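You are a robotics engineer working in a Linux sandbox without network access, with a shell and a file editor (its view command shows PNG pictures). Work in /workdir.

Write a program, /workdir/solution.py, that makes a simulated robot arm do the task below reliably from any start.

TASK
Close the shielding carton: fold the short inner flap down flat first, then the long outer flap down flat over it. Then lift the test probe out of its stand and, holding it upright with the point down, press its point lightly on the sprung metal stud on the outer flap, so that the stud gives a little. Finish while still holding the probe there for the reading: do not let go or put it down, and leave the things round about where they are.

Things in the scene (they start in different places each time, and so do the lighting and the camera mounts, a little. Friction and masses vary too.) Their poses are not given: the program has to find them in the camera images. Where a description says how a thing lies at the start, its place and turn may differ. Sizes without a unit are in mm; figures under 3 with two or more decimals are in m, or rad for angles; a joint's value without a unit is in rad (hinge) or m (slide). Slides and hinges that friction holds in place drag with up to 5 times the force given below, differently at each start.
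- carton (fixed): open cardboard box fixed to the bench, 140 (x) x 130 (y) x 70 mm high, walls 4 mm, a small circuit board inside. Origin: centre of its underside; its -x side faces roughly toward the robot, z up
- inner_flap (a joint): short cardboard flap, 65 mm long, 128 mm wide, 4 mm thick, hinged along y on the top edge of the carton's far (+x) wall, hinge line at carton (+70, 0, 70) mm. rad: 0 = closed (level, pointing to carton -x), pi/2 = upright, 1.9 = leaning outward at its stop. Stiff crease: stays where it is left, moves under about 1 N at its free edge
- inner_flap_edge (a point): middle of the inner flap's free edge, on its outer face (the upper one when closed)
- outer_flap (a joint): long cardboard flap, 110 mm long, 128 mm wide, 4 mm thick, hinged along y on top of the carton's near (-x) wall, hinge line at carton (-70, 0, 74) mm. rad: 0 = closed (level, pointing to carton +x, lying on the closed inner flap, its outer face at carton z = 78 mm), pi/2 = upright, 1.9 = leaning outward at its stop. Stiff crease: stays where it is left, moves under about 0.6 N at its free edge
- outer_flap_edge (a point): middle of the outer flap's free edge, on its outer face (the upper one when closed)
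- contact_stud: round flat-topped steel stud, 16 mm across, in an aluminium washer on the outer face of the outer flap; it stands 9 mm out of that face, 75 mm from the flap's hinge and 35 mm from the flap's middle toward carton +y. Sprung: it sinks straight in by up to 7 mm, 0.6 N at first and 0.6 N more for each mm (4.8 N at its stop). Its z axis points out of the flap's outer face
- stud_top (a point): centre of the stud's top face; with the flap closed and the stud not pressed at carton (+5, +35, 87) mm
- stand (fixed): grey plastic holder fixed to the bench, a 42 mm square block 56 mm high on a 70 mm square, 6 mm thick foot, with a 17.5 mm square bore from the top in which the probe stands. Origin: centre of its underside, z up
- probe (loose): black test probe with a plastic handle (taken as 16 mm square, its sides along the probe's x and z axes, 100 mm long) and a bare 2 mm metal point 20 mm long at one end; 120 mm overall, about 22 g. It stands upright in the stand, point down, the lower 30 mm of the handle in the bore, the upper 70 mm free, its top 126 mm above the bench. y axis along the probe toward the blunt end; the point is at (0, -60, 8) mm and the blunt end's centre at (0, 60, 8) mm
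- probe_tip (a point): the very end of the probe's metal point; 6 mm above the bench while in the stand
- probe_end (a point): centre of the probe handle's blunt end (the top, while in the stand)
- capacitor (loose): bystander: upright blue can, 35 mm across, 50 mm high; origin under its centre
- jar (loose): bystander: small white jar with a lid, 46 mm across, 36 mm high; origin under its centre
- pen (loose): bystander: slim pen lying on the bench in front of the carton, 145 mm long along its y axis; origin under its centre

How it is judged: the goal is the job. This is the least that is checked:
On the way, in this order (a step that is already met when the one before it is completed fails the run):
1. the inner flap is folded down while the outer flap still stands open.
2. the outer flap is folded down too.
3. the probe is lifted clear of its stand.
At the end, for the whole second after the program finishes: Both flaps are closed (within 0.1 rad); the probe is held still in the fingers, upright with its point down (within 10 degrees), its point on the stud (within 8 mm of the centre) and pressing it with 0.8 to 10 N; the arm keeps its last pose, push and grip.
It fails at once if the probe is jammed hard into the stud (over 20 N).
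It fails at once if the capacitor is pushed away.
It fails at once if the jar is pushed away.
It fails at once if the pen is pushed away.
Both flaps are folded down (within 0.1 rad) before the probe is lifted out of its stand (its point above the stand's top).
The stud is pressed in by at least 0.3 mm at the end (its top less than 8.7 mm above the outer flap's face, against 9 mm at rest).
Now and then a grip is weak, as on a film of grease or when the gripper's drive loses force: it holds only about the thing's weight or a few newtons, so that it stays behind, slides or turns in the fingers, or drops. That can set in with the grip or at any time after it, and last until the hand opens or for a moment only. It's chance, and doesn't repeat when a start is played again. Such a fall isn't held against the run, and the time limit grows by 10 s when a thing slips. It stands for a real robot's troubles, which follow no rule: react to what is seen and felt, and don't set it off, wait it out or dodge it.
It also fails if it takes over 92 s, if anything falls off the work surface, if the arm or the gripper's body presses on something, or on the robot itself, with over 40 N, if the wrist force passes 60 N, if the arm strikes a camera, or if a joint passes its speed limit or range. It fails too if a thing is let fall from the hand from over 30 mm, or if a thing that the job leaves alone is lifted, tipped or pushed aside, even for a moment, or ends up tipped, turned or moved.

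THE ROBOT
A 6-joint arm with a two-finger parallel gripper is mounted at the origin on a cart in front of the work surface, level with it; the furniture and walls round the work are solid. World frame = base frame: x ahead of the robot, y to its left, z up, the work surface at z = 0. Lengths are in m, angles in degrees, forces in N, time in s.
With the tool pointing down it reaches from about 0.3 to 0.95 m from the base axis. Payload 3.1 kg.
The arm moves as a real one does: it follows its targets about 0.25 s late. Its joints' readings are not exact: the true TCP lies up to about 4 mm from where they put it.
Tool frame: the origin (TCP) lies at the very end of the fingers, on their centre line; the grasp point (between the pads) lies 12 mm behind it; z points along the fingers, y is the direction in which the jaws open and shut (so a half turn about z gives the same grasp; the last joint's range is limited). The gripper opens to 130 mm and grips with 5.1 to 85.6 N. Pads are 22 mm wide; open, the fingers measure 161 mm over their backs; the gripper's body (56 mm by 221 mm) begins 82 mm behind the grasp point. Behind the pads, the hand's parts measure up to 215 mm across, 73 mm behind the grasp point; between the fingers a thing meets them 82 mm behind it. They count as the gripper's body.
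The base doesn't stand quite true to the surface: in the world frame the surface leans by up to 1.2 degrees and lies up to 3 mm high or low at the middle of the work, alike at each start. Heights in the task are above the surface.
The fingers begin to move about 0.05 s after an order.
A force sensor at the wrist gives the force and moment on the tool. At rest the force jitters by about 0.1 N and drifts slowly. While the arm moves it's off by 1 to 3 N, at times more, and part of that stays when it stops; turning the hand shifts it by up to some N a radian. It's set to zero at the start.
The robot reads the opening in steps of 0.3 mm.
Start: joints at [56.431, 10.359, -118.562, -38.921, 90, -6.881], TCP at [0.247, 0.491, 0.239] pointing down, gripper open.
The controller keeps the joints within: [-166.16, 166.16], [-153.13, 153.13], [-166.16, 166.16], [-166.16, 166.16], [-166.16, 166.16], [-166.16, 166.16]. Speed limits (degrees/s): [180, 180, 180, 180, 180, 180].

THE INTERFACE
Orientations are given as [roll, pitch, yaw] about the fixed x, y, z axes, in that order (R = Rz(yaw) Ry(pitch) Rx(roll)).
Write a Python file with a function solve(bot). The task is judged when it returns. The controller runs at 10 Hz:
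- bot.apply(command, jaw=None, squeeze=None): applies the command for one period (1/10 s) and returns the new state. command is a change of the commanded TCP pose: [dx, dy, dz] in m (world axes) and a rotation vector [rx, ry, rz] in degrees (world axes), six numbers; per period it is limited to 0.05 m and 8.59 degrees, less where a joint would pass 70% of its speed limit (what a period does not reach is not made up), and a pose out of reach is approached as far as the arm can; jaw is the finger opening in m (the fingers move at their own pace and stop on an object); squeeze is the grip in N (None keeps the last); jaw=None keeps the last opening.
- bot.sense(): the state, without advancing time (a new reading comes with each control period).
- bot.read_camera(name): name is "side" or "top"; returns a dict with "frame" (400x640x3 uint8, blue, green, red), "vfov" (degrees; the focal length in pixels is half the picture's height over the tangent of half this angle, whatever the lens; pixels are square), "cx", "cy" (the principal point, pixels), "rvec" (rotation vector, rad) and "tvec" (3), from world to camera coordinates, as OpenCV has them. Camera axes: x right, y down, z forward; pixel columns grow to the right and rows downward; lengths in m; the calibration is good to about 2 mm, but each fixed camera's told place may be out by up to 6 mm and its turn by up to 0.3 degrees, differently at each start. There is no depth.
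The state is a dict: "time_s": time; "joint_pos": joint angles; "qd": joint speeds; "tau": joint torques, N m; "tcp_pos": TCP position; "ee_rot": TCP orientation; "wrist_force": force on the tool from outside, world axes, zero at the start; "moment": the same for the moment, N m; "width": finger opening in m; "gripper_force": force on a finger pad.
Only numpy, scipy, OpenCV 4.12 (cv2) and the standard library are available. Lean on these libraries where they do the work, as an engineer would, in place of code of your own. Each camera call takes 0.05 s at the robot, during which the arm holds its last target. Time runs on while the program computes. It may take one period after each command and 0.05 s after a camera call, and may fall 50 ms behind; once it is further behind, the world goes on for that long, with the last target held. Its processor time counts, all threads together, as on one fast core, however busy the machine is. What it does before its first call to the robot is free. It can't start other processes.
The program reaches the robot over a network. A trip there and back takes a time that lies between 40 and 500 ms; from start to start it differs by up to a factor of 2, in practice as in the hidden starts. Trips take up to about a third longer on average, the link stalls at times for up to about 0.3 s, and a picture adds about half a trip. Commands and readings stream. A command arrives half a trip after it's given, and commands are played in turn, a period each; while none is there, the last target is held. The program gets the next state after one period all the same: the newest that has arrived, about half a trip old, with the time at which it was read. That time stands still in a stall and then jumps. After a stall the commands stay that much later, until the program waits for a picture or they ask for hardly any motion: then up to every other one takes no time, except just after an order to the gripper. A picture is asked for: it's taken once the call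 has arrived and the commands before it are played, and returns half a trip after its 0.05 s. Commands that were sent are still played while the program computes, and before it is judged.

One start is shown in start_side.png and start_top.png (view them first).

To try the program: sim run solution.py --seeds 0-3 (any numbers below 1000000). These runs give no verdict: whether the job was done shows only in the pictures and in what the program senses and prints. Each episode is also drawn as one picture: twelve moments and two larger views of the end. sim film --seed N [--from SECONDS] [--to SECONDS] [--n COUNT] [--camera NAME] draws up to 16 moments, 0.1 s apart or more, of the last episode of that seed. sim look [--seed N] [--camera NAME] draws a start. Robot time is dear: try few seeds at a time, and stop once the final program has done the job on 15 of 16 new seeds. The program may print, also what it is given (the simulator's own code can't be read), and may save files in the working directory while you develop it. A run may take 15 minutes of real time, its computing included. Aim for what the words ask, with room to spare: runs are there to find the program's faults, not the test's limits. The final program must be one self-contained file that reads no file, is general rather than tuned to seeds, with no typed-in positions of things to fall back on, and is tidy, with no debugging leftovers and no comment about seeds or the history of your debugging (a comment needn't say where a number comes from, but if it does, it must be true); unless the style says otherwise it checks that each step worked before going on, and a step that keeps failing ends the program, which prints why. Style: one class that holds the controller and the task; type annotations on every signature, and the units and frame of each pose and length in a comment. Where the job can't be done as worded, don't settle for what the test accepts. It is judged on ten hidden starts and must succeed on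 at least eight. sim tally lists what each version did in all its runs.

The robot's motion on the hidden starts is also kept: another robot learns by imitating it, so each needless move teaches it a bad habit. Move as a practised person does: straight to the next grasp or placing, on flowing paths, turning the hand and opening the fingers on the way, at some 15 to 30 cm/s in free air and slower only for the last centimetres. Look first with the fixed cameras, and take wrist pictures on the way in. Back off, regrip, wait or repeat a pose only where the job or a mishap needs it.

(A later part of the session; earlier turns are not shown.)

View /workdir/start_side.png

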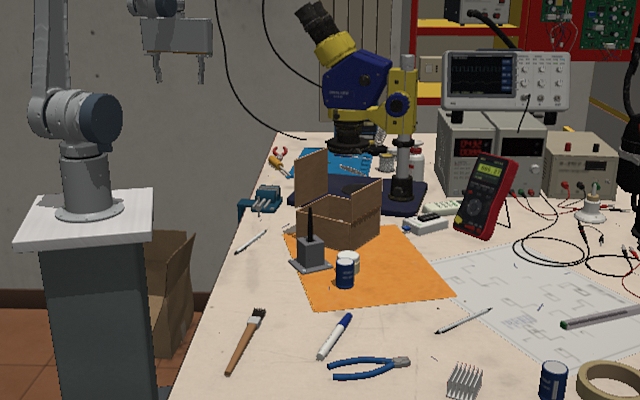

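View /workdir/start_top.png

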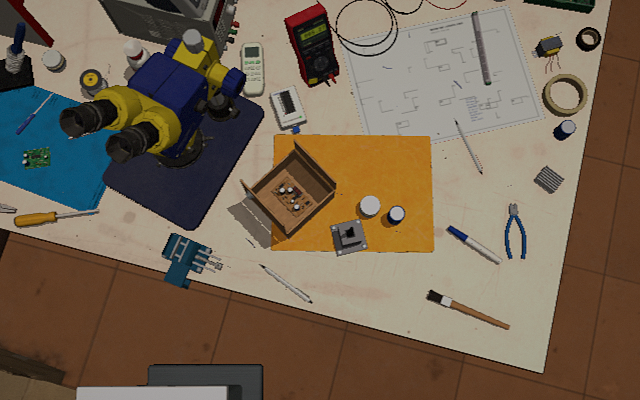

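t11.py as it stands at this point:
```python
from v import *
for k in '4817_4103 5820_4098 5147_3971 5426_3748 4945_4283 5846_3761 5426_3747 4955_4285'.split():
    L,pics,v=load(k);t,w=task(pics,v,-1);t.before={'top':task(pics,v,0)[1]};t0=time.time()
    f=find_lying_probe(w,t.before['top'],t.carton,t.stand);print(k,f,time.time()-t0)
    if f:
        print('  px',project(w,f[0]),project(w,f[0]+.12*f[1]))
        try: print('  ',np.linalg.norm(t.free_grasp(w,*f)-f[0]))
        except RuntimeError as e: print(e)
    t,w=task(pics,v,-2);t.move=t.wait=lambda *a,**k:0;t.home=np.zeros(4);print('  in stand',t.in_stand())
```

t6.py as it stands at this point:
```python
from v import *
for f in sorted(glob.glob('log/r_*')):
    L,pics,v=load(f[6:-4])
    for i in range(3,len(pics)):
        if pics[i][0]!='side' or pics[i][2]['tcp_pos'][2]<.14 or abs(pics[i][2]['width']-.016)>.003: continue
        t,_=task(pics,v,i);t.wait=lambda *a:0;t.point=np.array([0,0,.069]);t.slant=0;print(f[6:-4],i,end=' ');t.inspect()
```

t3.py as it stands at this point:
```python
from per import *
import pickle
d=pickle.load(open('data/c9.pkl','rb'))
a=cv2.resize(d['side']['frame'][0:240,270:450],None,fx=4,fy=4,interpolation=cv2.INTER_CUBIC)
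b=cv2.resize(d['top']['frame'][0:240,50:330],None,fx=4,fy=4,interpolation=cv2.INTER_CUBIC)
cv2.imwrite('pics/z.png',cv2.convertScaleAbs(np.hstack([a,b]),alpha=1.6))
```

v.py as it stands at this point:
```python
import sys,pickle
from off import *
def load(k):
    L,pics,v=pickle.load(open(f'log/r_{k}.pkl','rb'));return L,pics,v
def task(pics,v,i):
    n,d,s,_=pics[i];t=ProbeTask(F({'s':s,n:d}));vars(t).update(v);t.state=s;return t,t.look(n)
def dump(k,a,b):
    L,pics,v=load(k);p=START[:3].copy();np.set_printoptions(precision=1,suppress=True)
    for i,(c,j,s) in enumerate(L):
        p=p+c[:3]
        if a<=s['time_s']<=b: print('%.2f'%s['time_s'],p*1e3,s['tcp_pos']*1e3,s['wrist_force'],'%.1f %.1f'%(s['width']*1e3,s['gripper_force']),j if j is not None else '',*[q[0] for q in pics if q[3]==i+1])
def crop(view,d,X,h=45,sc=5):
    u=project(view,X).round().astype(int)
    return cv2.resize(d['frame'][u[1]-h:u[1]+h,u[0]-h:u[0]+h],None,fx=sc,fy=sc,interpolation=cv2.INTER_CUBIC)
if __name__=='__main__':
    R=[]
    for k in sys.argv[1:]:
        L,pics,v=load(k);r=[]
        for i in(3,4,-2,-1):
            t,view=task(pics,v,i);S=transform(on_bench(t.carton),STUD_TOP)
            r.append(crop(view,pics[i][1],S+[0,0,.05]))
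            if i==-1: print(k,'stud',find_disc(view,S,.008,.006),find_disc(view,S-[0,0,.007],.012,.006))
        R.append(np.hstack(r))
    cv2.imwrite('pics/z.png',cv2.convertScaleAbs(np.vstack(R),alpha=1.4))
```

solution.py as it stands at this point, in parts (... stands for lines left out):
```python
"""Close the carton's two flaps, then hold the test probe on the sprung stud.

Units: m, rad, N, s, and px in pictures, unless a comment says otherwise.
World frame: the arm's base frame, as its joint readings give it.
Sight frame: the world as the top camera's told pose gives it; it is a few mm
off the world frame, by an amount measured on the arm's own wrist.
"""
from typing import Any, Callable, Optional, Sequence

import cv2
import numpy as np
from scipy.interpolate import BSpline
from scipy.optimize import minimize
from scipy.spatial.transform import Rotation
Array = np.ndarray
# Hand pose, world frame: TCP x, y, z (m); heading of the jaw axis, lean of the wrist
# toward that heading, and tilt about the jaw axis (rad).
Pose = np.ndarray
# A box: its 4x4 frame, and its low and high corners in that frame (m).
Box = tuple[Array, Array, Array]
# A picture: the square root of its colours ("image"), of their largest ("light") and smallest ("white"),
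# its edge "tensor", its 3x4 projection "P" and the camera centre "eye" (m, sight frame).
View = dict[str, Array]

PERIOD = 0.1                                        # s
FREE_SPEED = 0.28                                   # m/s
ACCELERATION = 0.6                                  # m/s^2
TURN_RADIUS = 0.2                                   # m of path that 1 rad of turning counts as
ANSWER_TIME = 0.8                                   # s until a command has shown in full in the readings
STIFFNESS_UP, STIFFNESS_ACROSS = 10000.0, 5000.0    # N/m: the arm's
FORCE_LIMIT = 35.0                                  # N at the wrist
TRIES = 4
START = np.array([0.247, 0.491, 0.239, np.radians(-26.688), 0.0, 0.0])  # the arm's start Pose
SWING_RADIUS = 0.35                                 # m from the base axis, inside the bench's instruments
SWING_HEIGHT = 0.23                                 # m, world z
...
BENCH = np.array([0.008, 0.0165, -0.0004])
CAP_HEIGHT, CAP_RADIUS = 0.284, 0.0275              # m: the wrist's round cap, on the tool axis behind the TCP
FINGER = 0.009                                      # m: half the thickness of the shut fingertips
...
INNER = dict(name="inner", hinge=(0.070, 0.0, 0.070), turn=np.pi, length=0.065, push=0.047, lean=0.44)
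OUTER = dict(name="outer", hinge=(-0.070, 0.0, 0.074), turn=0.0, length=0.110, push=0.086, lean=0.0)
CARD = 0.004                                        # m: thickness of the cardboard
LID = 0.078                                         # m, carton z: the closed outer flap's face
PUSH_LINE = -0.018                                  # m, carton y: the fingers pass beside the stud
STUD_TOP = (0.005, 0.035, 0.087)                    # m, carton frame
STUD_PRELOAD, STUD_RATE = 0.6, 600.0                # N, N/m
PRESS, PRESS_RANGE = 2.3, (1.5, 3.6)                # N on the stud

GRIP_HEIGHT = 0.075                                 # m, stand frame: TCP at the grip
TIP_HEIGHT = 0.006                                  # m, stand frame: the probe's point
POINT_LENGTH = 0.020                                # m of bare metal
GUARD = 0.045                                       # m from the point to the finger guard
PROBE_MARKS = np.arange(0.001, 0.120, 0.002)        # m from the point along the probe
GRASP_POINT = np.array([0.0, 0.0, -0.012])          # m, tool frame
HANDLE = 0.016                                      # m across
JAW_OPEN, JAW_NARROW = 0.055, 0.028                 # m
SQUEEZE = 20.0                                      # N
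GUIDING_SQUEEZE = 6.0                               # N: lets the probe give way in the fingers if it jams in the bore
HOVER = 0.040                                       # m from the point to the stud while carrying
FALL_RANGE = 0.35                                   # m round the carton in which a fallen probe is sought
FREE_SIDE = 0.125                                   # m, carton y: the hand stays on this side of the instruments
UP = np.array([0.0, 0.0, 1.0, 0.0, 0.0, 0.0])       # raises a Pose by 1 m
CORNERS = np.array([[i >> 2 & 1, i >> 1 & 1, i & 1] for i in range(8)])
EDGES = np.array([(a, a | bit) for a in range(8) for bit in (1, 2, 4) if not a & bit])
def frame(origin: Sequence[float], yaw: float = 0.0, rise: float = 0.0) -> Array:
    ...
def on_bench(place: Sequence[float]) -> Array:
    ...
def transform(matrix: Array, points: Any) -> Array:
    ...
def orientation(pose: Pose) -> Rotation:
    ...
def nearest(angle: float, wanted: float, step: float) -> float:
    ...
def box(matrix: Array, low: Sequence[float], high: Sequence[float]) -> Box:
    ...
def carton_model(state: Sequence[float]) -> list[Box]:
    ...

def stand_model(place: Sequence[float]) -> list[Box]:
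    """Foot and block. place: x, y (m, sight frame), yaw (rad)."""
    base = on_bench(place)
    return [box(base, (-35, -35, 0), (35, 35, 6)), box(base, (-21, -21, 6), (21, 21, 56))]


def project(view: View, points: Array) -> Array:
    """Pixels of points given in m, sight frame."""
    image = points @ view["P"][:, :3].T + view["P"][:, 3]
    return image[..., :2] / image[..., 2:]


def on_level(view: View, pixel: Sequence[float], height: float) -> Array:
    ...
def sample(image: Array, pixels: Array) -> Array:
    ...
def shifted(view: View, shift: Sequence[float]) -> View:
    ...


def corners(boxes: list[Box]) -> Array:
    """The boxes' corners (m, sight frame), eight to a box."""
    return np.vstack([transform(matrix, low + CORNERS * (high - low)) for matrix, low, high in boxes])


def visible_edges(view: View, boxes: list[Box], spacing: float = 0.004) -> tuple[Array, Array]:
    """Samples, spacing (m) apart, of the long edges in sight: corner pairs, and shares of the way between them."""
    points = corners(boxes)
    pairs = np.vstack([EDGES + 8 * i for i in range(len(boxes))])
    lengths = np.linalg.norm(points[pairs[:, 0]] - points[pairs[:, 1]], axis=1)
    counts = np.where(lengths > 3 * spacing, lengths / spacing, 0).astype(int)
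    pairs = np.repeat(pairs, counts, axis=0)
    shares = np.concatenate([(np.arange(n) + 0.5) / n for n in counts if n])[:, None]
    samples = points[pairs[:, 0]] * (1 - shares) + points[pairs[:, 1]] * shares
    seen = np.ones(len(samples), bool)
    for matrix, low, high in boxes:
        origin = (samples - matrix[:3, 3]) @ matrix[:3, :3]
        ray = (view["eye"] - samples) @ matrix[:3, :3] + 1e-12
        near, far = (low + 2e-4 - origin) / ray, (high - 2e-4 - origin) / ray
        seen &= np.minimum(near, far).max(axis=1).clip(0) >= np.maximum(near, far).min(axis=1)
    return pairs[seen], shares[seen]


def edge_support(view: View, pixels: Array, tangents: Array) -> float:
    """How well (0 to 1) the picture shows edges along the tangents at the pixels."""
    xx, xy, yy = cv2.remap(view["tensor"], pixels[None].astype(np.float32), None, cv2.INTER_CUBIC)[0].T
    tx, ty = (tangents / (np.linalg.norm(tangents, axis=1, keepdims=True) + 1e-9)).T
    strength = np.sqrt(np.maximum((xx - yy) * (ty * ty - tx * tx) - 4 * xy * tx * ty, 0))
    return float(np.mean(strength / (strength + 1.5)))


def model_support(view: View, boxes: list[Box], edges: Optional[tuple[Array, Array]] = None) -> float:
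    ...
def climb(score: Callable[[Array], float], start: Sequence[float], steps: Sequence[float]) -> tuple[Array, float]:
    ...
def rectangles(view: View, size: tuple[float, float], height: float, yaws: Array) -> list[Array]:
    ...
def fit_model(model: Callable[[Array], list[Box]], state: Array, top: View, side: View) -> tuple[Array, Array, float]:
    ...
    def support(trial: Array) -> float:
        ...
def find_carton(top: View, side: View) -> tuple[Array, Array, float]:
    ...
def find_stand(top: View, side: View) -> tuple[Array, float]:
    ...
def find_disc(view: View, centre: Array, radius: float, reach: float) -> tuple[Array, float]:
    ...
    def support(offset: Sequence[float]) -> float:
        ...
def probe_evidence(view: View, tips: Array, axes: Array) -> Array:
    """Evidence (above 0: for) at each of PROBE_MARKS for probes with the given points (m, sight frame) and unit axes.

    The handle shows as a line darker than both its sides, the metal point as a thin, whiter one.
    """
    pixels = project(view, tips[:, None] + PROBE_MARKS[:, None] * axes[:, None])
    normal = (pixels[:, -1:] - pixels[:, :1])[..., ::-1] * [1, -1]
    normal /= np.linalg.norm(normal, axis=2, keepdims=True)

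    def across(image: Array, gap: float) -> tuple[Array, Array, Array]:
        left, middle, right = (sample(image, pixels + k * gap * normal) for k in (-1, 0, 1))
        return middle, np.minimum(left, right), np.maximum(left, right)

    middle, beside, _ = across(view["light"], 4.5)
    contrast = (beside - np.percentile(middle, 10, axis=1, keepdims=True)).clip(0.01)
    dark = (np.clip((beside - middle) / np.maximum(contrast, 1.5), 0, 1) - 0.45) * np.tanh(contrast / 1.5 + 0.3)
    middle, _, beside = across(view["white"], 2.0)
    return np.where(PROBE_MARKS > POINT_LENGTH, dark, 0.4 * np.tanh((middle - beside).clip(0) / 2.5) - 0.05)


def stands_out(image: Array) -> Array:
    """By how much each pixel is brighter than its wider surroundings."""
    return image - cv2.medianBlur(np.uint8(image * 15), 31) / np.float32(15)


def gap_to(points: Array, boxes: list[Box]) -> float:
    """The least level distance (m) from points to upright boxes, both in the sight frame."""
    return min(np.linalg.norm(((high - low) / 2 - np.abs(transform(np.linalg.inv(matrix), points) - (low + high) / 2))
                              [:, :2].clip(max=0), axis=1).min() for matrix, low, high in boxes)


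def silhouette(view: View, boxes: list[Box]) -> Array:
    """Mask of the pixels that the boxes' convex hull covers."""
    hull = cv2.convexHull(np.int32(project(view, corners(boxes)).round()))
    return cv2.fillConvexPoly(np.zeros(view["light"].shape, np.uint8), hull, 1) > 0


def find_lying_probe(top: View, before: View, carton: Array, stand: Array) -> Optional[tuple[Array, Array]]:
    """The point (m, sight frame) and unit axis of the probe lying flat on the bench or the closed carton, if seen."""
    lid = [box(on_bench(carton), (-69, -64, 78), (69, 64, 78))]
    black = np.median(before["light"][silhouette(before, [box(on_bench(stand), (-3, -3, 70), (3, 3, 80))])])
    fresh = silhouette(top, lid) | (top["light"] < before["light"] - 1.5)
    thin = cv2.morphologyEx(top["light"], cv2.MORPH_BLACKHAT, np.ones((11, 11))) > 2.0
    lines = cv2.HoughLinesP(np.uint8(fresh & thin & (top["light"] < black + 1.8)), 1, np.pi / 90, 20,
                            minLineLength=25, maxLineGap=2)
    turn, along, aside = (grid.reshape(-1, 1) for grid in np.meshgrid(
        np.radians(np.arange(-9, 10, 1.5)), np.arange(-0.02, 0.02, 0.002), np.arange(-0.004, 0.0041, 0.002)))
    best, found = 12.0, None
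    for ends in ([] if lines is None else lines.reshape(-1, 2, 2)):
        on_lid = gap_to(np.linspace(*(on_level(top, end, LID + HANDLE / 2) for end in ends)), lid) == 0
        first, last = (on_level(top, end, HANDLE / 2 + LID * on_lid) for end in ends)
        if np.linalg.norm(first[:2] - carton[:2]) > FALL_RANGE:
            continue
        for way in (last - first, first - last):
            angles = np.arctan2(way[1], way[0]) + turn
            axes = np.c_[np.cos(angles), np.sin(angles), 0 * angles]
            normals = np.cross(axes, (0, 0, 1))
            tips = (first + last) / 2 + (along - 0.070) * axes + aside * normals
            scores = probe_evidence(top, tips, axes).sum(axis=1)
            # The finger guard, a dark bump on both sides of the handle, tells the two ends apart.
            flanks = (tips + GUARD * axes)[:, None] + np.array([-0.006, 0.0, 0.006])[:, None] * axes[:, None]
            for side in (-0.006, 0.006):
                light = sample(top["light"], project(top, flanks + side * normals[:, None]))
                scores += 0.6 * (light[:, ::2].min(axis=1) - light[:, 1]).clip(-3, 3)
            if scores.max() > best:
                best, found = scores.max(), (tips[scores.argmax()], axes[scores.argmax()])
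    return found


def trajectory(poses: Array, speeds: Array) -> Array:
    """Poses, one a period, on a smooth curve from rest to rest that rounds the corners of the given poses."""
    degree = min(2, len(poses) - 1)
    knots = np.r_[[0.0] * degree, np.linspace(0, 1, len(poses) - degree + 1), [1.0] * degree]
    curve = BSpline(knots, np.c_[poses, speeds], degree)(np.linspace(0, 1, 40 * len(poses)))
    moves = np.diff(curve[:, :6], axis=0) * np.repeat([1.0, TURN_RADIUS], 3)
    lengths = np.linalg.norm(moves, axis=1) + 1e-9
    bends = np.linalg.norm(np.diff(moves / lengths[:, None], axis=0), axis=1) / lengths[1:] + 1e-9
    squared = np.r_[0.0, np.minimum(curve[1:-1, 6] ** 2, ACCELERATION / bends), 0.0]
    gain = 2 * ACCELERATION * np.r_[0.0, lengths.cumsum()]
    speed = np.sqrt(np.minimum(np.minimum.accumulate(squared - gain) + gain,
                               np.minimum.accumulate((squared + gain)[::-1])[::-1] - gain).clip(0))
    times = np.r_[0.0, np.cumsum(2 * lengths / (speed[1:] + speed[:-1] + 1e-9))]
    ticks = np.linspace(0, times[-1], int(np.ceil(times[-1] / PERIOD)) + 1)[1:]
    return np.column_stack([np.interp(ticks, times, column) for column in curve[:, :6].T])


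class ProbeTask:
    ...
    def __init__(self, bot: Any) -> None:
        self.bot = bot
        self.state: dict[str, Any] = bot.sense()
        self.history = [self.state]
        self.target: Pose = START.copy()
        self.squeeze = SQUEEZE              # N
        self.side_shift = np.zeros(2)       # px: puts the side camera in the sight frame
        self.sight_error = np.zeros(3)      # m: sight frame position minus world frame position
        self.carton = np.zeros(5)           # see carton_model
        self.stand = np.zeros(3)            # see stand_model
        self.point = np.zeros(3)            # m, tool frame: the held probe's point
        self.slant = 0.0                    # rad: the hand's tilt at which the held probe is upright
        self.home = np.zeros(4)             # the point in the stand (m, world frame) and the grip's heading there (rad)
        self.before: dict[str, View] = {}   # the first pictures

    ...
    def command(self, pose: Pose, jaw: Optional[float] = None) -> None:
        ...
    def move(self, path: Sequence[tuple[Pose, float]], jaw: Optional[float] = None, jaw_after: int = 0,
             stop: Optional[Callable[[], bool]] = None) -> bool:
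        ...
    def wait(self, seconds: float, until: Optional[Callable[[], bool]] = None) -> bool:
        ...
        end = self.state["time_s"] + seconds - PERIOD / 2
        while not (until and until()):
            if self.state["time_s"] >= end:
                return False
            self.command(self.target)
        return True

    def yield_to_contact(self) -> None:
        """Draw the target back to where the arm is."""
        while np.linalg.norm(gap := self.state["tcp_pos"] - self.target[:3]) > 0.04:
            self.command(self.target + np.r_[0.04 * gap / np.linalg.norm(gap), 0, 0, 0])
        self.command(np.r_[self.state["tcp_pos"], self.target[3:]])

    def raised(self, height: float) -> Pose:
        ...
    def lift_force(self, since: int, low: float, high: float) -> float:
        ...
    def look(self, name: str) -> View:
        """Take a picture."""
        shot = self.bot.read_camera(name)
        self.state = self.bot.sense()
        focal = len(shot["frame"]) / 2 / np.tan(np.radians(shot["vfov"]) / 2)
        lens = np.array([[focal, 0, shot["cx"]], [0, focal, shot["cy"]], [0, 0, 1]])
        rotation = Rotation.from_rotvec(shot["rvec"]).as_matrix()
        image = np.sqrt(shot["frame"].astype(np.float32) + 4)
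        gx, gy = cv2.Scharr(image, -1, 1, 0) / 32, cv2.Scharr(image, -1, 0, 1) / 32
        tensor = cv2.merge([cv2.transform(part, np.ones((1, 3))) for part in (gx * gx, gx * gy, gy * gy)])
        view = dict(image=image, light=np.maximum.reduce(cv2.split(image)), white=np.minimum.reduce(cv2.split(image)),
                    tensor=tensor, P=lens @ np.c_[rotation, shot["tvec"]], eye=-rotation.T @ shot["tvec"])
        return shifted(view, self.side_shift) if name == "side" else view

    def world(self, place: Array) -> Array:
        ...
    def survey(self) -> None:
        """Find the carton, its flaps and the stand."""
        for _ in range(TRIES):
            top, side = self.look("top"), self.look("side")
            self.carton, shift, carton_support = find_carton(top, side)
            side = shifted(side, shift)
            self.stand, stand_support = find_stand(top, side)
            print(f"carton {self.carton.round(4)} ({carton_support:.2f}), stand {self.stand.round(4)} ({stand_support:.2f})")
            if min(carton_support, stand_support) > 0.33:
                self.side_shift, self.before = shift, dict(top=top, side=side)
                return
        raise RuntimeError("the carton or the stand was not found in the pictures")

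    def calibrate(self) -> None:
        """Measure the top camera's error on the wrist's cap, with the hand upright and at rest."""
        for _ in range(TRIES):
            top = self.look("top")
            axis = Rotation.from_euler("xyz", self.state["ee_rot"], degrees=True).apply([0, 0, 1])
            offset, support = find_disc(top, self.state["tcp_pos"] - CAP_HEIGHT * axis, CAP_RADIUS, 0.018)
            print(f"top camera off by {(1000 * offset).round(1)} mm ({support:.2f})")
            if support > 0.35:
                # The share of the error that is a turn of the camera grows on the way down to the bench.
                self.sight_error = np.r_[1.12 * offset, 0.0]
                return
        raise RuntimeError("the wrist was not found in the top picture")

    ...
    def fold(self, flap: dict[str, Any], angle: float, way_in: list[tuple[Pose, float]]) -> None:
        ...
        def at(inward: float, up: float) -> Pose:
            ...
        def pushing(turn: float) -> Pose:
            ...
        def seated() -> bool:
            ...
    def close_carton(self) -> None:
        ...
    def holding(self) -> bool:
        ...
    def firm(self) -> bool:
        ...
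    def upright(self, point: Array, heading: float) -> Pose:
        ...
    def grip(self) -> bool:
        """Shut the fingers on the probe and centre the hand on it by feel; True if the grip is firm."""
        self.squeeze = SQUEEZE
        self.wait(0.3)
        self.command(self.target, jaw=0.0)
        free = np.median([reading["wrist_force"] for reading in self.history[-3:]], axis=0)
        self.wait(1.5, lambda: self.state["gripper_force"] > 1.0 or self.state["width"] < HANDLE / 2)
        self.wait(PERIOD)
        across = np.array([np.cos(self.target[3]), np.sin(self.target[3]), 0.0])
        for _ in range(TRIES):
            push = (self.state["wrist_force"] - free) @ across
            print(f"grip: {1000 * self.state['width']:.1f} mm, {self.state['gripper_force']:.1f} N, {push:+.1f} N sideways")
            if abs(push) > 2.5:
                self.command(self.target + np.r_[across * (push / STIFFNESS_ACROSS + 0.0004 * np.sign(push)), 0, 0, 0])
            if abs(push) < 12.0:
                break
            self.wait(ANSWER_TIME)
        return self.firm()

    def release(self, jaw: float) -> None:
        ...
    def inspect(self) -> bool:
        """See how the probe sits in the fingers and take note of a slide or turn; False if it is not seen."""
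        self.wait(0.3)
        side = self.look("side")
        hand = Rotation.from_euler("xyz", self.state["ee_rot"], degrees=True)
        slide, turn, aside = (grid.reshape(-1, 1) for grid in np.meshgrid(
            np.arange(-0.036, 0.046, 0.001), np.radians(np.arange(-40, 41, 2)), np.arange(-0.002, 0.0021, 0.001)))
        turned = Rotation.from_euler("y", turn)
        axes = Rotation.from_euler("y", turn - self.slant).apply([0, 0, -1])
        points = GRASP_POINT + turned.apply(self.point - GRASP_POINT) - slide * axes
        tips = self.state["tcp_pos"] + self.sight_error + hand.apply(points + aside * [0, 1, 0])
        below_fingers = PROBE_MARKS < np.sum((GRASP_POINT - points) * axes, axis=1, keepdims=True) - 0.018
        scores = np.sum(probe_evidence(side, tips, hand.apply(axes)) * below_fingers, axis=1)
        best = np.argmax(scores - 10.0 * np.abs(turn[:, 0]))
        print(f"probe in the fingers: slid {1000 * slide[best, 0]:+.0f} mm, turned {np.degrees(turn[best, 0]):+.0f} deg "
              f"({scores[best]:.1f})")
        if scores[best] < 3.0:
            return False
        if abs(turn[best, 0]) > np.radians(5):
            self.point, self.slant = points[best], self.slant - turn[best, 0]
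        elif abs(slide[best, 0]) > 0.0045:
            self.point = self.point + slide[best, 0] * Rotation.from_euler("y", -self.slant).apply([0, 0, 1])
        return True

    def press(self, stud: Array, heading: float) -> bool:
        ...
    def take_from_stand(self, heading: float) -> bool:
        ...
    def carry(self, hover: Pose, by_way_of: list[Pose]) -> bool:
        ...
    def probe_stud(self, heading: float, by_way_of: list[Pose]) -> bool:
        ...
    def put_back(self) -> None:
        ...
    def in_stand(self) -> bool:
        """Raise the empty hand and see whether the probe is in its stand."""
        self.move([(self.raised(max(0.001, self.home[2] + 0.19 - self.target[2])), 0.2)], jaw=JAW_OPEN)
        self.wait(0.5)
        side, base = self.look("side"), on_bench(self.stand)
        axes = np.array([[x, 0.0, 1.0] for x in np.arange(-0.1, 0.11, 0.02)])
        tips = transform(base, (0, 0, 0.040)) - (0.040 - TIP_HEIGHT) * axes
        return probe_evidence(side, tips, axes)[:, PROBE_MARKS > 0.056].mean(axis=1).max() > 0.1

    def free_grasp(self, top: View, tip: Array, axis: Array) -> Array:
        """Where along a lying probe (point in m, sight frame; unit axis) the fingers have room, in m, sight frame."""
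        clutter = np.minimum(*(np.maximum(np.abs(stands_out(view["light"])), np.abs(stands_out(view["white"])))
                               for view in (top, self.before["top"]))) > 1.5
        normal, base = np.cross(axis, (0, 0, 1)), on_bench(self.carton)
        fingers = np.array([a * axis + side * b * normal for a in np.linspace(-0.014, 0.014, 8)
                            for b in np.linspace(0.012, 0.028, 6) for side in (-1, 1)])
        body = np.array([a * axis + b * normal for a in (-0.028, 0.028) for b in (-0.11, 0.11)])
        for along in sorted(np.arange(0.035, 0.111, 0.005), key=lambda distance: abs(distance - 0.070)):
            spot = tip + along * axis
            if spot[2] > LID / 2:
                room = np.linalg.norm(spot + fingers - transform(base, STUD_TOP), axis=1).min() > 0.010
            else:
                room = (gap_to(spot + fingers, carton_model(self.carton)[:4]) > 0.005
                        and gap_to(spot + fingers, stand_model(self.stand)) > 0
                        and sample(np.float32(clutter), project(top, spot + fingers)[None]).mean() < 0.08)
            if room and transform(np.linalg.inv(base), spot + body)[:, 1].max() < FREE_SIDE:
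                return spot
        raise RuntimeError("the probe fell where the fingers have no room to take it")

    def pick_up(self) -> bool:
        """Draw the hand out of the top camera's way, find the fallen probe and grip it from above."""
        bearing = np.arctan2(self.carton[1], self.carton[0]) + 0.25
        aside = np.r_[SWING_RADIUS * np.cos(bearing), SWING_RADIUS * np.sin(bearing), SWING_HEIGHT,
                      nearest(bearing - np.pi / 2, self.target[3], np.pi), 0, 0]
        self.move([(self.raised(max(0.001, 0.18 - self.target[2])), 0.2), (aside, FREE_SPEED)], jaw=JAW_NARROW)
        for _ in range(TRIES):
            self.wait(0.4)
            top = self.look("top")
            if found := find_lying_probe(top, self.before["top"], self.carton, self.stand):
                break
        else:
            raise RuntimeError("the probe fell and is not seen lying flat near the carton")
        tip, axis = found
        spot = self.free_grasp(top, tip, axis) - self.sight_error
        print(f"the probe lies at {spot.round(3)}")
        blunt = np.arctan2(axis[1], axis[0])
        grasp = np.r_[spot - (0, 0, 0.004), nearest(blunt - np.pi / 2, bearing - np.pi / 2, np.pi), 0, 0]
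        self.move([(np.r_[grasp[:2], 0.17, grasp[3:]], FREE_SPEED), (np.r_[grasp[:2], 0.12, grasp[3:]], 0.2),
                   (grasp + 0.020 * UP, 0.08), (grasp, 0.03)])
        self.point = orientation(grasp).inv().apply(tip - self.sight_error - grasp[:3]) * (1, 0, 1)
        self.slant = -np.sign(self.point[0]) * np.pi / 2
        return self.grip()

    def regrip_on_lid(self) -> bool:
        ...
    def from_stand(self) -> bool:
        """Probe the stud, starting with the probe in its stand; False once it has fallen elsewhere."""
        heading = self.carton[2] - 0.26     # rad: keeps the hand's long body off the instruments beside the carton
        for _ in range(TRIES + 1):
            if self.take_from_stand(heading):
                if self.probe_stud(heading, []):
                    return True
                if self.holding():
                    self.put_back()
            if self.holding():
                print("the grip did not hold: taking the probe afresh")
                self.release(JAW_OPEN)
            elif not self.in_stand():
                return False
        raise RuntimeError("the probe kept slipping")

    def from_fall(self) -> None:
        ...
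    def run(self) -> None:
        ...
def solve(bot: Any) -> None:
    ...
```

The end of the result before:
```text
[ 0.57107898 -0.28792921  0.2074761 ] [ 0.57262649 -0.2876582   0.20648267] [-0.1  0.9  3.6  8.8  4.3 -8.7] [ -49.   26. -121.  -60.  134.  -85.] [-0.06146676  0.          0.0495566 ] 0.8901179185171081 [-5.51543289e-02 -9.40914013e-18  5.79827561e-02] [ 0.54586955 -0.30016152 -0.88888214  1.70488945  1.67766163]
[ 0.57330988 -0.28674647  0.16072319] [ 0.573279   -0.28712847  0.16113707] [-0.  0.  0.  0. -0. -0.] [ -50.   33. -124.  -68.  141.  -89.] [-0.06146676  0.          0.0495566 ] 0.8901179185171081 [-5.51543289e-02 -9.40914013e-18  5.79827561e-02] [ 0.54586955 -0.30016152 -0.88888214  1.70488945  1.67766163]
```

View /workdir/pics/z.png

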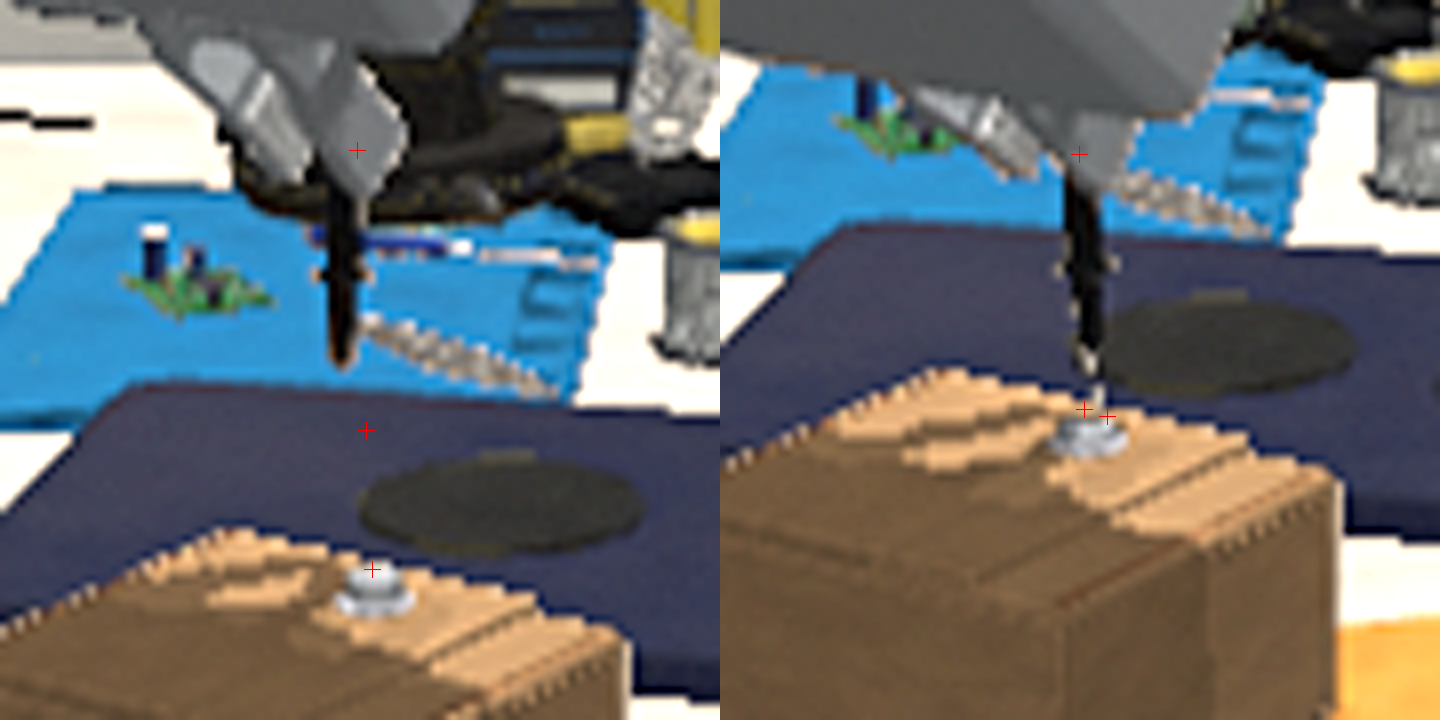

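```bash
cd /workdir; python3 - <<'E'
s=open('solution.py').read()
a=s.index('    seen = np.ones(len(samples)');b=s.index('def edge_support')
s=s[:a]+'''    seen = in_sight(view, samples, boxes)
    return pairs[seen], shares[seen]


'''+s[b:]
s=s.replace('''def visible_edges(''','''def in_sight(view: View, points: Array, boxes: list[Box]) -> Array:
    """Which of the points (m, sight frame) no box hides from the camera."""
    seen = np.ones(points.shape[:-1], bool)
    for matrix, low, high in boxes:
        origin = (points - matrix[:3, 3]) @ matrix[:3, :3]
        ray = (view["eye"] - points) @ matrix[:3, :3] + 1e-12
        near, far = (low + 2e-4 - origin) / ray, (high - 2e-4 - origin) / ray
        seen &= np.minimum(near, far).max(axis=-1).clip(0) >= np.maximum(near, far).min(axis=-1)
    return seen


def distance(points: Array, boxes: list[Box]) -> Array:
    """Each point's distance (m) from the nearest box, both in the sight frame; 0 inside a box."""
    local = [(points - matrix[:3, 3]) @ matrix[:3, :3] for matrix, _, _ in boxes]
    return np.min([np.linalg.norm(p - p.clip(low, high), axis=-1) for p, (_, low, high) in zip(local, boxes)], axis=0)


def visible_edges(''')
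s=s.replace('''def project(''','''def solids(carton: Array, stand: Array) -> list[Box]:
    """The closed carton, its stud and the stand, in the sight frame."""
    base = on_bench(carton)
    return [box(base, (-70, -65, 0), (70, 65, 77)), box(base, (-3, 27, 78), (13, 43, 87))] + stand_model(stand)


def project(''',1)
a=s.index('def gap_to');b=s.index('def silhouette');s=s[:a]+s[b:]
a=s.index('def find_lying_probe');b=s.index('def trajectory')
s=s[:a]+'''def resting_probes(top: View, middle: Array, along: Array, boxes: list[Box]) -> tuple[Array, Array]:
    """Points (m, sight frame) and unit axes of the probes that the bench and the boxes could bear
    and that would be seen from the top about the pixel middle, in the picture's direction along."""
    turn, shift = (grid.reshape(-1, 1) for grid in np.meshgrid(
        np.radians(np.arange(0, 360, 6)), np.arange(-0.021, 0.022, 0.003)))
    tips, axes = [], []
    for height in np.arange(HANDLE / 2, LID + 0.02, 0.006):
        centre = on_level(top, middle, height)
        level = on_level(top, middle + along, height) - centre
        upward = np.cross(np.cross(level, top["eye"] - centre), level)
        axes.append(np.cos(turn) * level / np.linalg.norm(level) + np.sin(turn) * upward / np.linalg.norm(upward))
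        tips.append(centre + (shift - BALANCE) * axes[-1])
    tips, axes = np.vstack(tips), np.vstack(axes)
    marks = np.linspace(0.0, 0.120, 19)
    points = tips[:, None] + marks[:, None] * axes[:, None]
    gaps = np.minimum(distance(points, boxes), points[..., 2] - points[..., :2] @ BENCH[:2] - BENCH[2])
    gaps -= np.where(marks > POINT_LENGTH, HANDLE / 2, 0.0)
    borne = np.maximum(gaps[:, marks < BALANCE].min(axis=1), gaps[:, marks > BALANCE].min(axis=1)) < 0.004
    keep = borne & (gaps.min(axis=1) > -0.005) & (axes[:, 2] < 0.9) & (axes[:, 2] > -0.9)
    return tips[keep], axes[keep]


def fallen_support(top: View, side: View, tips: Array, axes: Array, boxes: list[Box]) -> Array:
    """How well both pictures show probes with the given points (m, sight frame) and unit axes."""
    marks = tips[:, None] + PROBE_MARKS[:, None] * axes[:, None]
    scores = probe_evidence(top, tips, axes).sum(axis=1)
    scores += 0.6 * np.sum(probe_evidence(side, tips, axes) * in_sight(side, marks, boxes), axis=1)
    # The finger guard, a dark bump on both sides of the handle, tells the two ends apart.
    flanks = tips[:, None] + (GUARD + np.array([-0.006, 0.0, 0.006]))[:, None] * axes[:, None]
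    normals = np.cross(axes, (0, 0, 1))
    normals /= np.linalg.norm(normals, axis=1, keepdims=True)
    for aside in (-0.006, 0.006):
        light = sample(top["light"], project(top, flanks + aside * normals[:, None]))
        scores += 0.6 * (light[:, ::2].min(axis=1) - light[:, 1]).clip(-3, 3)
    return scores


def find_fallen_probe(top: View, side: View, before: View, carton: Array, stand: Array) -> Optional[tuple[Array, Array]]:
    """The fallen probe's point (m, sight frame) and unit axis, if it is seen; before is the first top picture."""
    boxes = solids(carton, stand)
    black = np.median(before["light"][silhouette(before, [box(on_bench(stand), (-3, -3, 70), (3, 3, 80))])])
    lid = silhouette(top, [box(on_bench(carton), (-69, -64, 78), (69, 64, 78))])
    thin = cv2.morphologyEx(top["light"], cv2.MORPH_BLACKHAT, np.ones((11, 11))) > 1.5
    dark = np.uint8(thin & (top["light"] < black + 1.8) & (lid | (top["light"] < before["light"] - 1.0)))
    best, found = 12.0, None
    for outline in cv2.findContours(cv2.dilate(dark, np.ones((3, 3))), cv2.RETR_EXTERNAL, cv2.CHAIN_APPROX_NONE)[0]:
        along, middle = cv2.fitLine(outline, cv2.DIST_HUBER, 0, 0.01, 0.01).reshape(2, 2)
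        if len(outline) < 40 or np.linalg.norm(on_level(top, middle, 0.0)[:2] - carton[:2]) > FALL_RANGE:
            continue
        tips, axes = resting_probes(top, middle, along, boxes)
        if len(tips):
            scores = fallen_support(top, side, tips, axes, boxes) + 3.0 * (np.abs(axes[:, 2]) < 0.03)
            if scores.max() > best:
                best, found = scores.max(), (tips[scores.argmax()], axes[scores.argmax()])
    if found is None:
        return None

    def nudged(change: Array) -> tuple[Array, Array]:
        """change: x, y (m) and yaw about the probe's middle (rad)."""
        axis = Rotation.from_euler("z", change[2]).apply(found[1])
        return found[0] + BALANCE * (found[1] - axis) + (*change[:2], 0.0), axis

    change, _ = climb(lambda trial: fallen_support(top, side, *np.array(nudged(trial))[:, None], boxes)[0],
                      np.zeros(3), [0.0015, 0.0015, 0.03])
    return nudged(change)


'''+s[b:]
s=s.replace('''GUARD = 0.045 ''','''BALANCE = 0.070                                     # m from the point to the handle's middle
GUARD = 0.045 ''')
a=s.index('        normal, base = np.cross(axis');b=s.index('        raise RuntimeError("the probe fell where')
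s=s[:a]+'''        normal = np.cross(axis, (0, 0, 1)) / np.hypot(*axis[:2])
        level = np.cross((0, 0, 1), normal)
        fingers = np.array([a * level + side * b * normal for a in np.linspace(-0.013, 0.013, 8)
                            for b in np.linspace(0.012, 0.029, 6) for side in (-1, 1)])
        body = np.array([a * level + b * normal for a in (-0.028, 0.028) for b in (-0.11, 0.11)])
        for along in sorted(np.arange(0.035, 0.111, 0.005), key=lambda length: abs(length - BALANCE)):
            spot = tip + along * axis
            beneath = project(top, (spot + fingers) * (1, 1, 0))
            if (distance(spot + fingers, solids(self.carton, self.stand)).min() > 0.005
                    and (spot[2] > 0.058 or sample(np.float32(clutter), beneath[None]).mean() < 0.08)
                    and transform(np.linalg.inv(on_bench(self.carton)), spot + body)[:, 1].max() < FREE_SIDE):
                return spot
'''+s[b:]
s=s.replace('''            if found := find_lying_probe(top, self.before["top"], self.carton, self.stand):''','''            if found := find_fallen_probe(top, self.look("side"), self.before["top"], self.carton, self.stand):''')
s=s.replace("is not seen lying flat near the carton","is not seen near the carton")
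s=s.replace('''        spot = self.free_grasp''','''        if axis[2] < -0.45:
            raise RuntimeError("the probe fell with its point up, where the hand cannot take it")
        spot = self.free_grasp''')
s=s.replace('''print(f"the probe lies at {spot.round(3)}")''','''print(f"the probe lies at {spot.round(3)}, sloping {np.degrees(np.arcsin(axis[2])):.0f} deg")''')
s=s.replace("spot - (0, 0, 0.004), nearest","spot - (0, 0, 0.004 - 0.005 * abs(axis[2])), nearest")
s=s.replace("self.slant = -np.sign(self.point[0]) * np.pi / 2","self.slant = -np.sign(self.point[0]) * np.arccos(axis[2])")
s=s.replace('''(np.r_[grasp[:2], 0.17, grasp[3:]], FREE_SPEED), (np.r_[grasp[:2], 0.12, grasp[3:]], 0.2),
                   (grasp + 0.020 * UP, 0.08), (grasp, 0.03)])''','''(np.r_[grasp[:2], 0.19, grasp[3:]], FREE_SPEED), (np.r_[grasp[:2], 0.14, grasp[3:]], 0.15),
                   (grasp + 0.020 * UP, 0.06), (grasp, 0.03)])''')
# inspect
s=s.replace('''        self.wait(0.3)
        side = self.look("side")''','''        self.settle()
        side = self.look("side")''')
s=s.replace('''np.arange(-0.036, 0.046, 0.001), np.radians(np.arange(-40, 41, 2)), np.arange(-0.002, 0.0021, 0.001)))''','''np.arange(-0.036, 0.046, 0.002), np.radians(np.arange(-39, 40, 3)), np.linspace(-0.003, 0.003, 5)))''')
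s=s.replace("np.argmax(scores - 10.0 * np.abs(turn[:, 0]))","np.argmax(scores - np.where(turn == 0, 0.0, 2.0 + 5.0 * np.abs(turn))[:, 0])").replace("if abs(turn[best, 0]) > np.radians(5):","if turn[best, 0]:")
s=s.replace('''    def yield_to_contact''','''    def settle(self) -> None:
        """Let the arm catch up with its target."""
        self.wait(1.5, lambda: np.linalg.norm(self.state["tcp_pos"] - self.target[:3]) < 0.005)

    def attempts(self) -> Iterator[int]:
        """Count the tries at a long step, for as long as there is time for one."""
        return takewhile(lambda _: self.state["time_s"] < LAST_TRY, range(TRIES + 1))

    def yield_to_contact''').replace("from typing import Any, Callable, Optional","from itertools import takewhile\nfrom typing import Any, Callable, Iterator, Optional")
s=s.replace("TRIES = 4\n","TRIES = 4\nLAST_TRY = 78.0                                     # s after which no fresh try is begun\n")
s=s.replace("for _ in range(TRIES + 1):\n            if self.take","for _ in self.attempts():\n            if self.take").replace("for _ in range(TRIES):\n            if not self.holding() and","for _ in self.attempts():\n            if not self.holding() and")
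s=s.replace('''        self.wait(0.5)
        side, base''','''        self.settle()
        side, base''')
open('solution.py','w').write(s)
E
cat > t11.py <<'E'
from v import *
np.set_printoptions(precision=3,suppress=True)
R=[]
for k in '4817_4103 5147_3971 5426_3748 4945_4283 5846_3761 5426_3747 4955_4285 5079_3922 5383_4166 5459_4247'.split():
    L,pics,v=load(k);i,j=(4,3) if k in('5383_4166','5459_4247') else(-1,-2)
    t,w=task(pics,v,i);sd=task(pics,v,j)[1];t.before={'top':task(pics,v,0)[1]};t0=time.time()
    f=find_fallen_probe(w,sd,t.before['top'],t.carton,t.stand);print(k,f,round(time.time()-t0,2))
    if f:
        try: print('  ',np.linalg.norm(t.free_grasp(w,*f)-f[0]))
        except RuntimeError as e: print(e)
        r=[]
        for V,n in((w,i),(sd,j)):
            c=f[0]+.06*f[1];im=crop(V,pics[n][1],c,40,5);u0=project(V,c).round()
            for P,col in((f[0],(0,0,255)),(f[0]+.12*f[1],(0,255,0))): cv2.drawMarker(im,tuple(((project(V,P)-u0+40.5)*5).astype(int).tolist()),col,0,16,2)
            r.append(im)
        R.append(np.vstack(r))
cv2.imwrite('pics/z.png',cv2.resize(np.hstack(R),None,fx=.65,fy=.65,interpolation=cv2.INTER_AREA))
E
python3 t11.py; python3 t6.py | awk '{printf "%s/%s/%s ",$8,$11,$13}'
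```

View /workdir/pics/z.png

```text
4817_4103 None 0.09
5147_3971 (array([ 0.384, -0.395,  0.004]), array([0.028, 0.999, 0.017])) 0.22
   0.06999999999999999
5426_3748 (array([ 0.462, -0.344,  0.019]), array([ 0.874, -0.475, -0.105])) 0.17
   0.06999999999999999
4945_4283 (array([ 0.455, -0.387,  0.005]), array([-0.892,  0.452,  0.   ])) 0.11
   0.07
5846_3761 (array([ 0.571, -0.147,  0.082]), array([-0.562, -0.827, -0.018])) 0.35
the probe fell where the fingers have no room to take it
5426_3747 (array([ 0.589, -0.35 ,  0.007]), array([0.493, 0.87 , 0.018])) 0.32
the probe fell where the fingers have no room to take it
4955_4285 (array([ 0.394, -0.372,  0.083]), array([0.429, 0.903, 0.018])) 0.11
   0.06999999999999995
5079_3922 (array([ 0.493, -0.306,  0.105]), array([-0.259, -0.417, -0.871])) 0.32
   0.06999999999999997
5383_4166 (array([ 0.526, -0.301, -0.004]), array([-0.059, -0.824,  0.563])) 0.11
   0.06999999999999998
5459_4247 (array([ 0.468, -0.398,  0.005]), array([ 0.943, -0.332,  0.001])) 0.25
   0.09000000000000001
+0/+0/(12.8) -2/+0/(8.5) +0/+0/(7.2) -2/+0/(7.2) -2/+0/(12.3) +4/+0/(14.0) +0/+0/(13.0) +0/+0/(12.9) +2/+0/(11.2) +0/+0/(12.8) +0/+0/(12.6) +2/+0/(12.1) +0/+0/(12.6) +0/+0/(12.8) +0/+0/(13.5) +0/+0/(13.7) -2/+0/(10.1) +4/-39/(10.0) +6/-39/(12.9) +2/+0/(10.4) -2/+0/(13.0) -2/+0/(13.0) +2/+0/(5.8) +2/+0/(5.8) -2/+0/(13.2) +2/+0/(11.2) +2/+0/(10.3) +2/+0/(10.3) +2/+0/(10.1) -2/+0/(8.7)
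```

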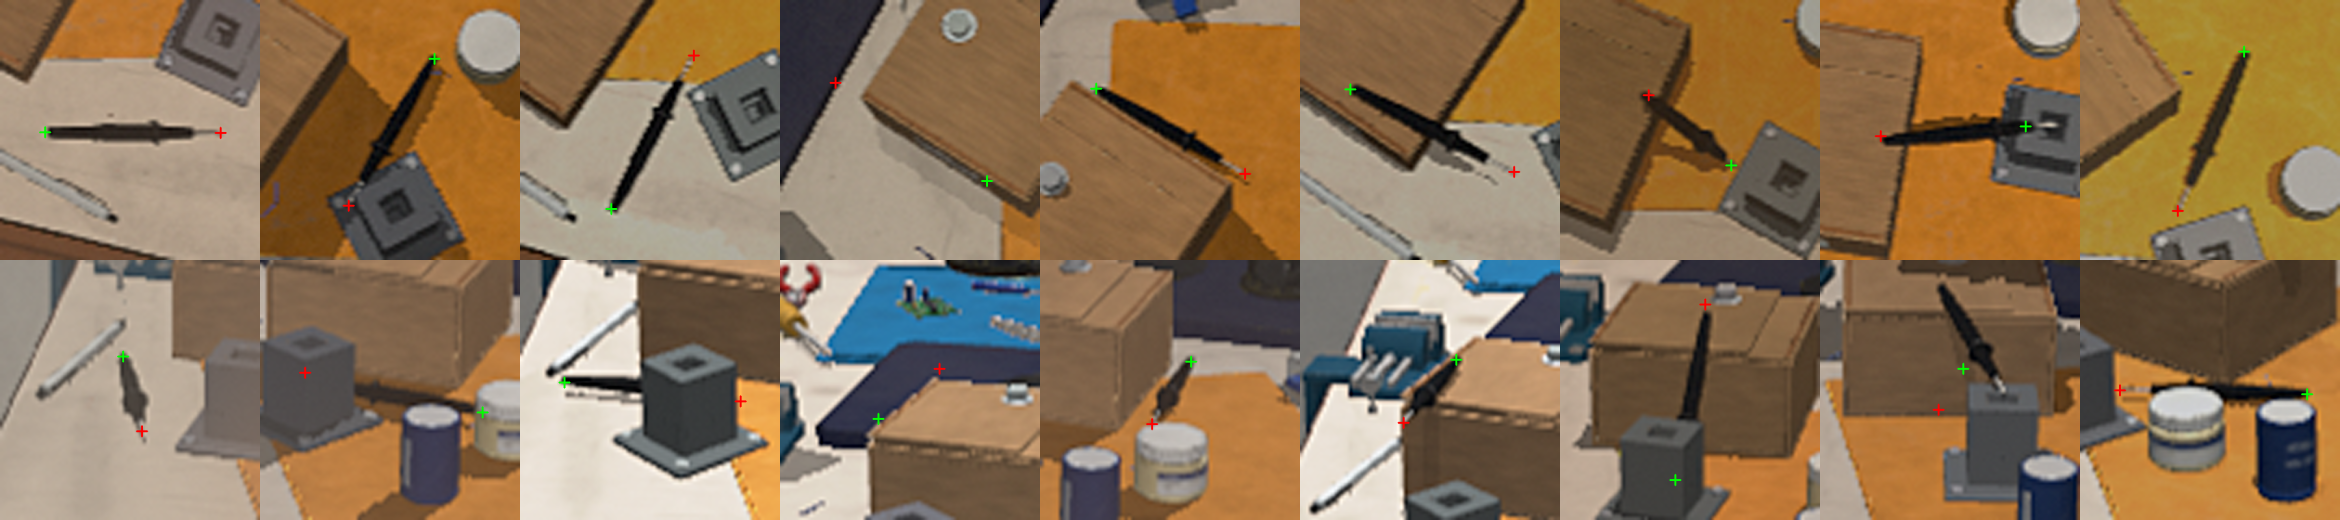

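```bash
cd /workdir; python3 - <<'E'
s=open('solution.py').read()
s=s.replace('''    contrast = (beside - np.percentile(middle, 10, axis=1, keepdims=True)).clip(0.01)
''','''    contrast = (beside - view["black"]).clip(0.01)
''').replace('''    return np.where(PROBE_MARKS > POINT_LENGTH, dark, 0.4 * np.tanh((middle - beside).clip(0) / 2.5) - 0.05)''','''    bright = 0.4 * np.tanh((middle - beside).clip(0) / 2.5) - 0.05
    return np.where(PROBE_MARKS > POINT_LENGTH, dark, bright - 0.5 * dark.clip(0))''')
s=s.replace('''    black = np.median(before["light"][silhouette(before, [box(on_bench(stand), (-3, -3, 70), (3, 3, 80))])])
''','').replace('< black + 1.8','< top["black"] + 1.8')
s=s.replace('''# its edge "tensor", its 3x4''','''# the probe's own level of "light" ("black"), its edge "tensor", its 3x4''').replace(''' projection "P" and the camera centre "eye" (m, sight frame).''',''' projection "P",
# and the camera centre "eye" (m, sight frame).''')
s=s.replace('''                self.side_shift, self.before = shift, dict(top=top, side=side)
''','''                self.side_shift, self.first_top = shift, top
                handle = [box(on_bench(self.stand), (-3, -3, 60), (3, 3, 90))]
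                for name, view in (("top", top), ("side", side)):
                    self.black[name] = np.percentile(view["light"][silhouette(view, handle)], 35)
''').replace('self.before["top"]','self.first_top').replace('''        self.before: dict[str, View] = {}   # the first pictures
''','''        self.first_top: View = {}
        self.black = dict(top=0.0, side=0.0)
''').replace('''                    tensor=tensor, P=lens @ np.c_[rotation, shot["tvec"]], eye=-rotation.T @ shot["tvec"])''','''                    black=self.black[name], tensor=tensor,
                    P=lens @ np.c_[rotation, shot["tvec"]], eye=-rotation.T @ shot["tvec"])''')
s=s.replace('''(gaps.min(axis=1) > -0.005) & (axes[:, 2] < 0.9) & (axes[:, 2] > -0.9)''','''(gaps.min(axis=1) > -0.005) & (distance(points[:, 1], boxes[:1]) > 0) & (np.abs(axes[:, 2]) < 0.93)''')
s=s.replace("np.arange(0, 360, 6)), np.arange(-0.021","np.arange(0, 360, 4)), np.arange(-0.021").replace("LID + 0.02, 0.006)","LID + 0.02, 0.003)").replace("0.6 * np.sum(probe_evidence(side","np.sum(probe_evidence(side")
open('solution.py','w').write(s)
v=open('v.py').read()
v=v.replace("t.state=s;return t,t.look(n)","""t.state=s;t.black=dict(top=0,side=0)
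    for j in(0,1):
        t.bot=F({'s':s,pics[j][0]:pics[j][1]});w=t.look(pics[j][0]);t.black[pics[j][0]]=np.percentile(w['light'][silhouette(w,[box(on_bench(t.stand),(-3,-3,60),(3,3,90))])],35)
        if j==0: t.first_top=w
    t.bot=F({'s':s,n:d});return t,t.look(n)""")
open('v.py','w').write(v)
E
sed -i "s/'bot','before','history'/'bot','first_top','history'/" wrap.txt
python3 t11.py; python3 t6.py | awk '{printf "%s/%s/%s ",$8,$11,$13}'
```

View /workdir/pics/z.png

```text
4817_4103 None 0.29
5147_3971 (array([ 0.384, -0.395,  0.004]), array([0.019, 1.   , 0.017])) 0.56
   0.06999999999999997
5426_3748 (array([ 0.462, -0.345,  0.016]), array([ 0.881, -0.468, -0.071])) 0.22
   0.06999999999999999
4945_4283 (array([ 0.456, -0.386,  0.005]), array([-0.893,  0.45 ,  0.   ])) 0.21
   0.06999999999999998
5846_3761 None 0.88
5426_3747 (array([ 0.589, -0.35 ,  0.007]), array([0.484, 0.875, 0.018])) 0.92
the probe fell where the fingers have no room to take it
4955_4285 (array([ 0.394, -0.371,  0.08 ]), array([0.431, 0.902, 0.018])) 0.23
   0.06999999999999997
5079_3922 (array([ 0.492, -0.306,  0.106]), array([-0.254, -0.42 , -0.871])) 0.85
   0.06999999999999998
5383_4166 (array([ 0.535, -0.413, -0.005]), array([-0.2  ,  0.741,  0.641])) 0.22
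   0.06999999999999999
5459_4247 (array([ 0.468, -0.398,  0.005]), array([ 0.941, -0.337,  0.001])) 0.58
   0.08999999999999996
+0/+0/(12.8) -2/+0/(8.1) +2/+6/(9.8) +2/+6/(9.3) -2/+0/(10.4) +4/+0/(15.2) +0/+0/(13.6) +0/+0/(13.5) +2/+0/(11.8) +2/+0/(13.8) +0/+0/(13.8) +2/+0/(13.0) +0/+0/(13.2) +0/+0/(13.3) +0/+0/(14.3) +0/+0/(14.3) -2/+0/(8.9) +4/-39/(10.5) +6/-39/(14.4) +2/+0/(10.7) -2/+0/(13.5) -2/+0/(13.5) +2/+0/(6.7) +2/+0/(6.3) +0/+0/(13.7) +2/+0/(11.0) +2/+0/(10.1) +2/+0/(10.5) +2/+0/(10.0) -2/+0/(9.7)
```

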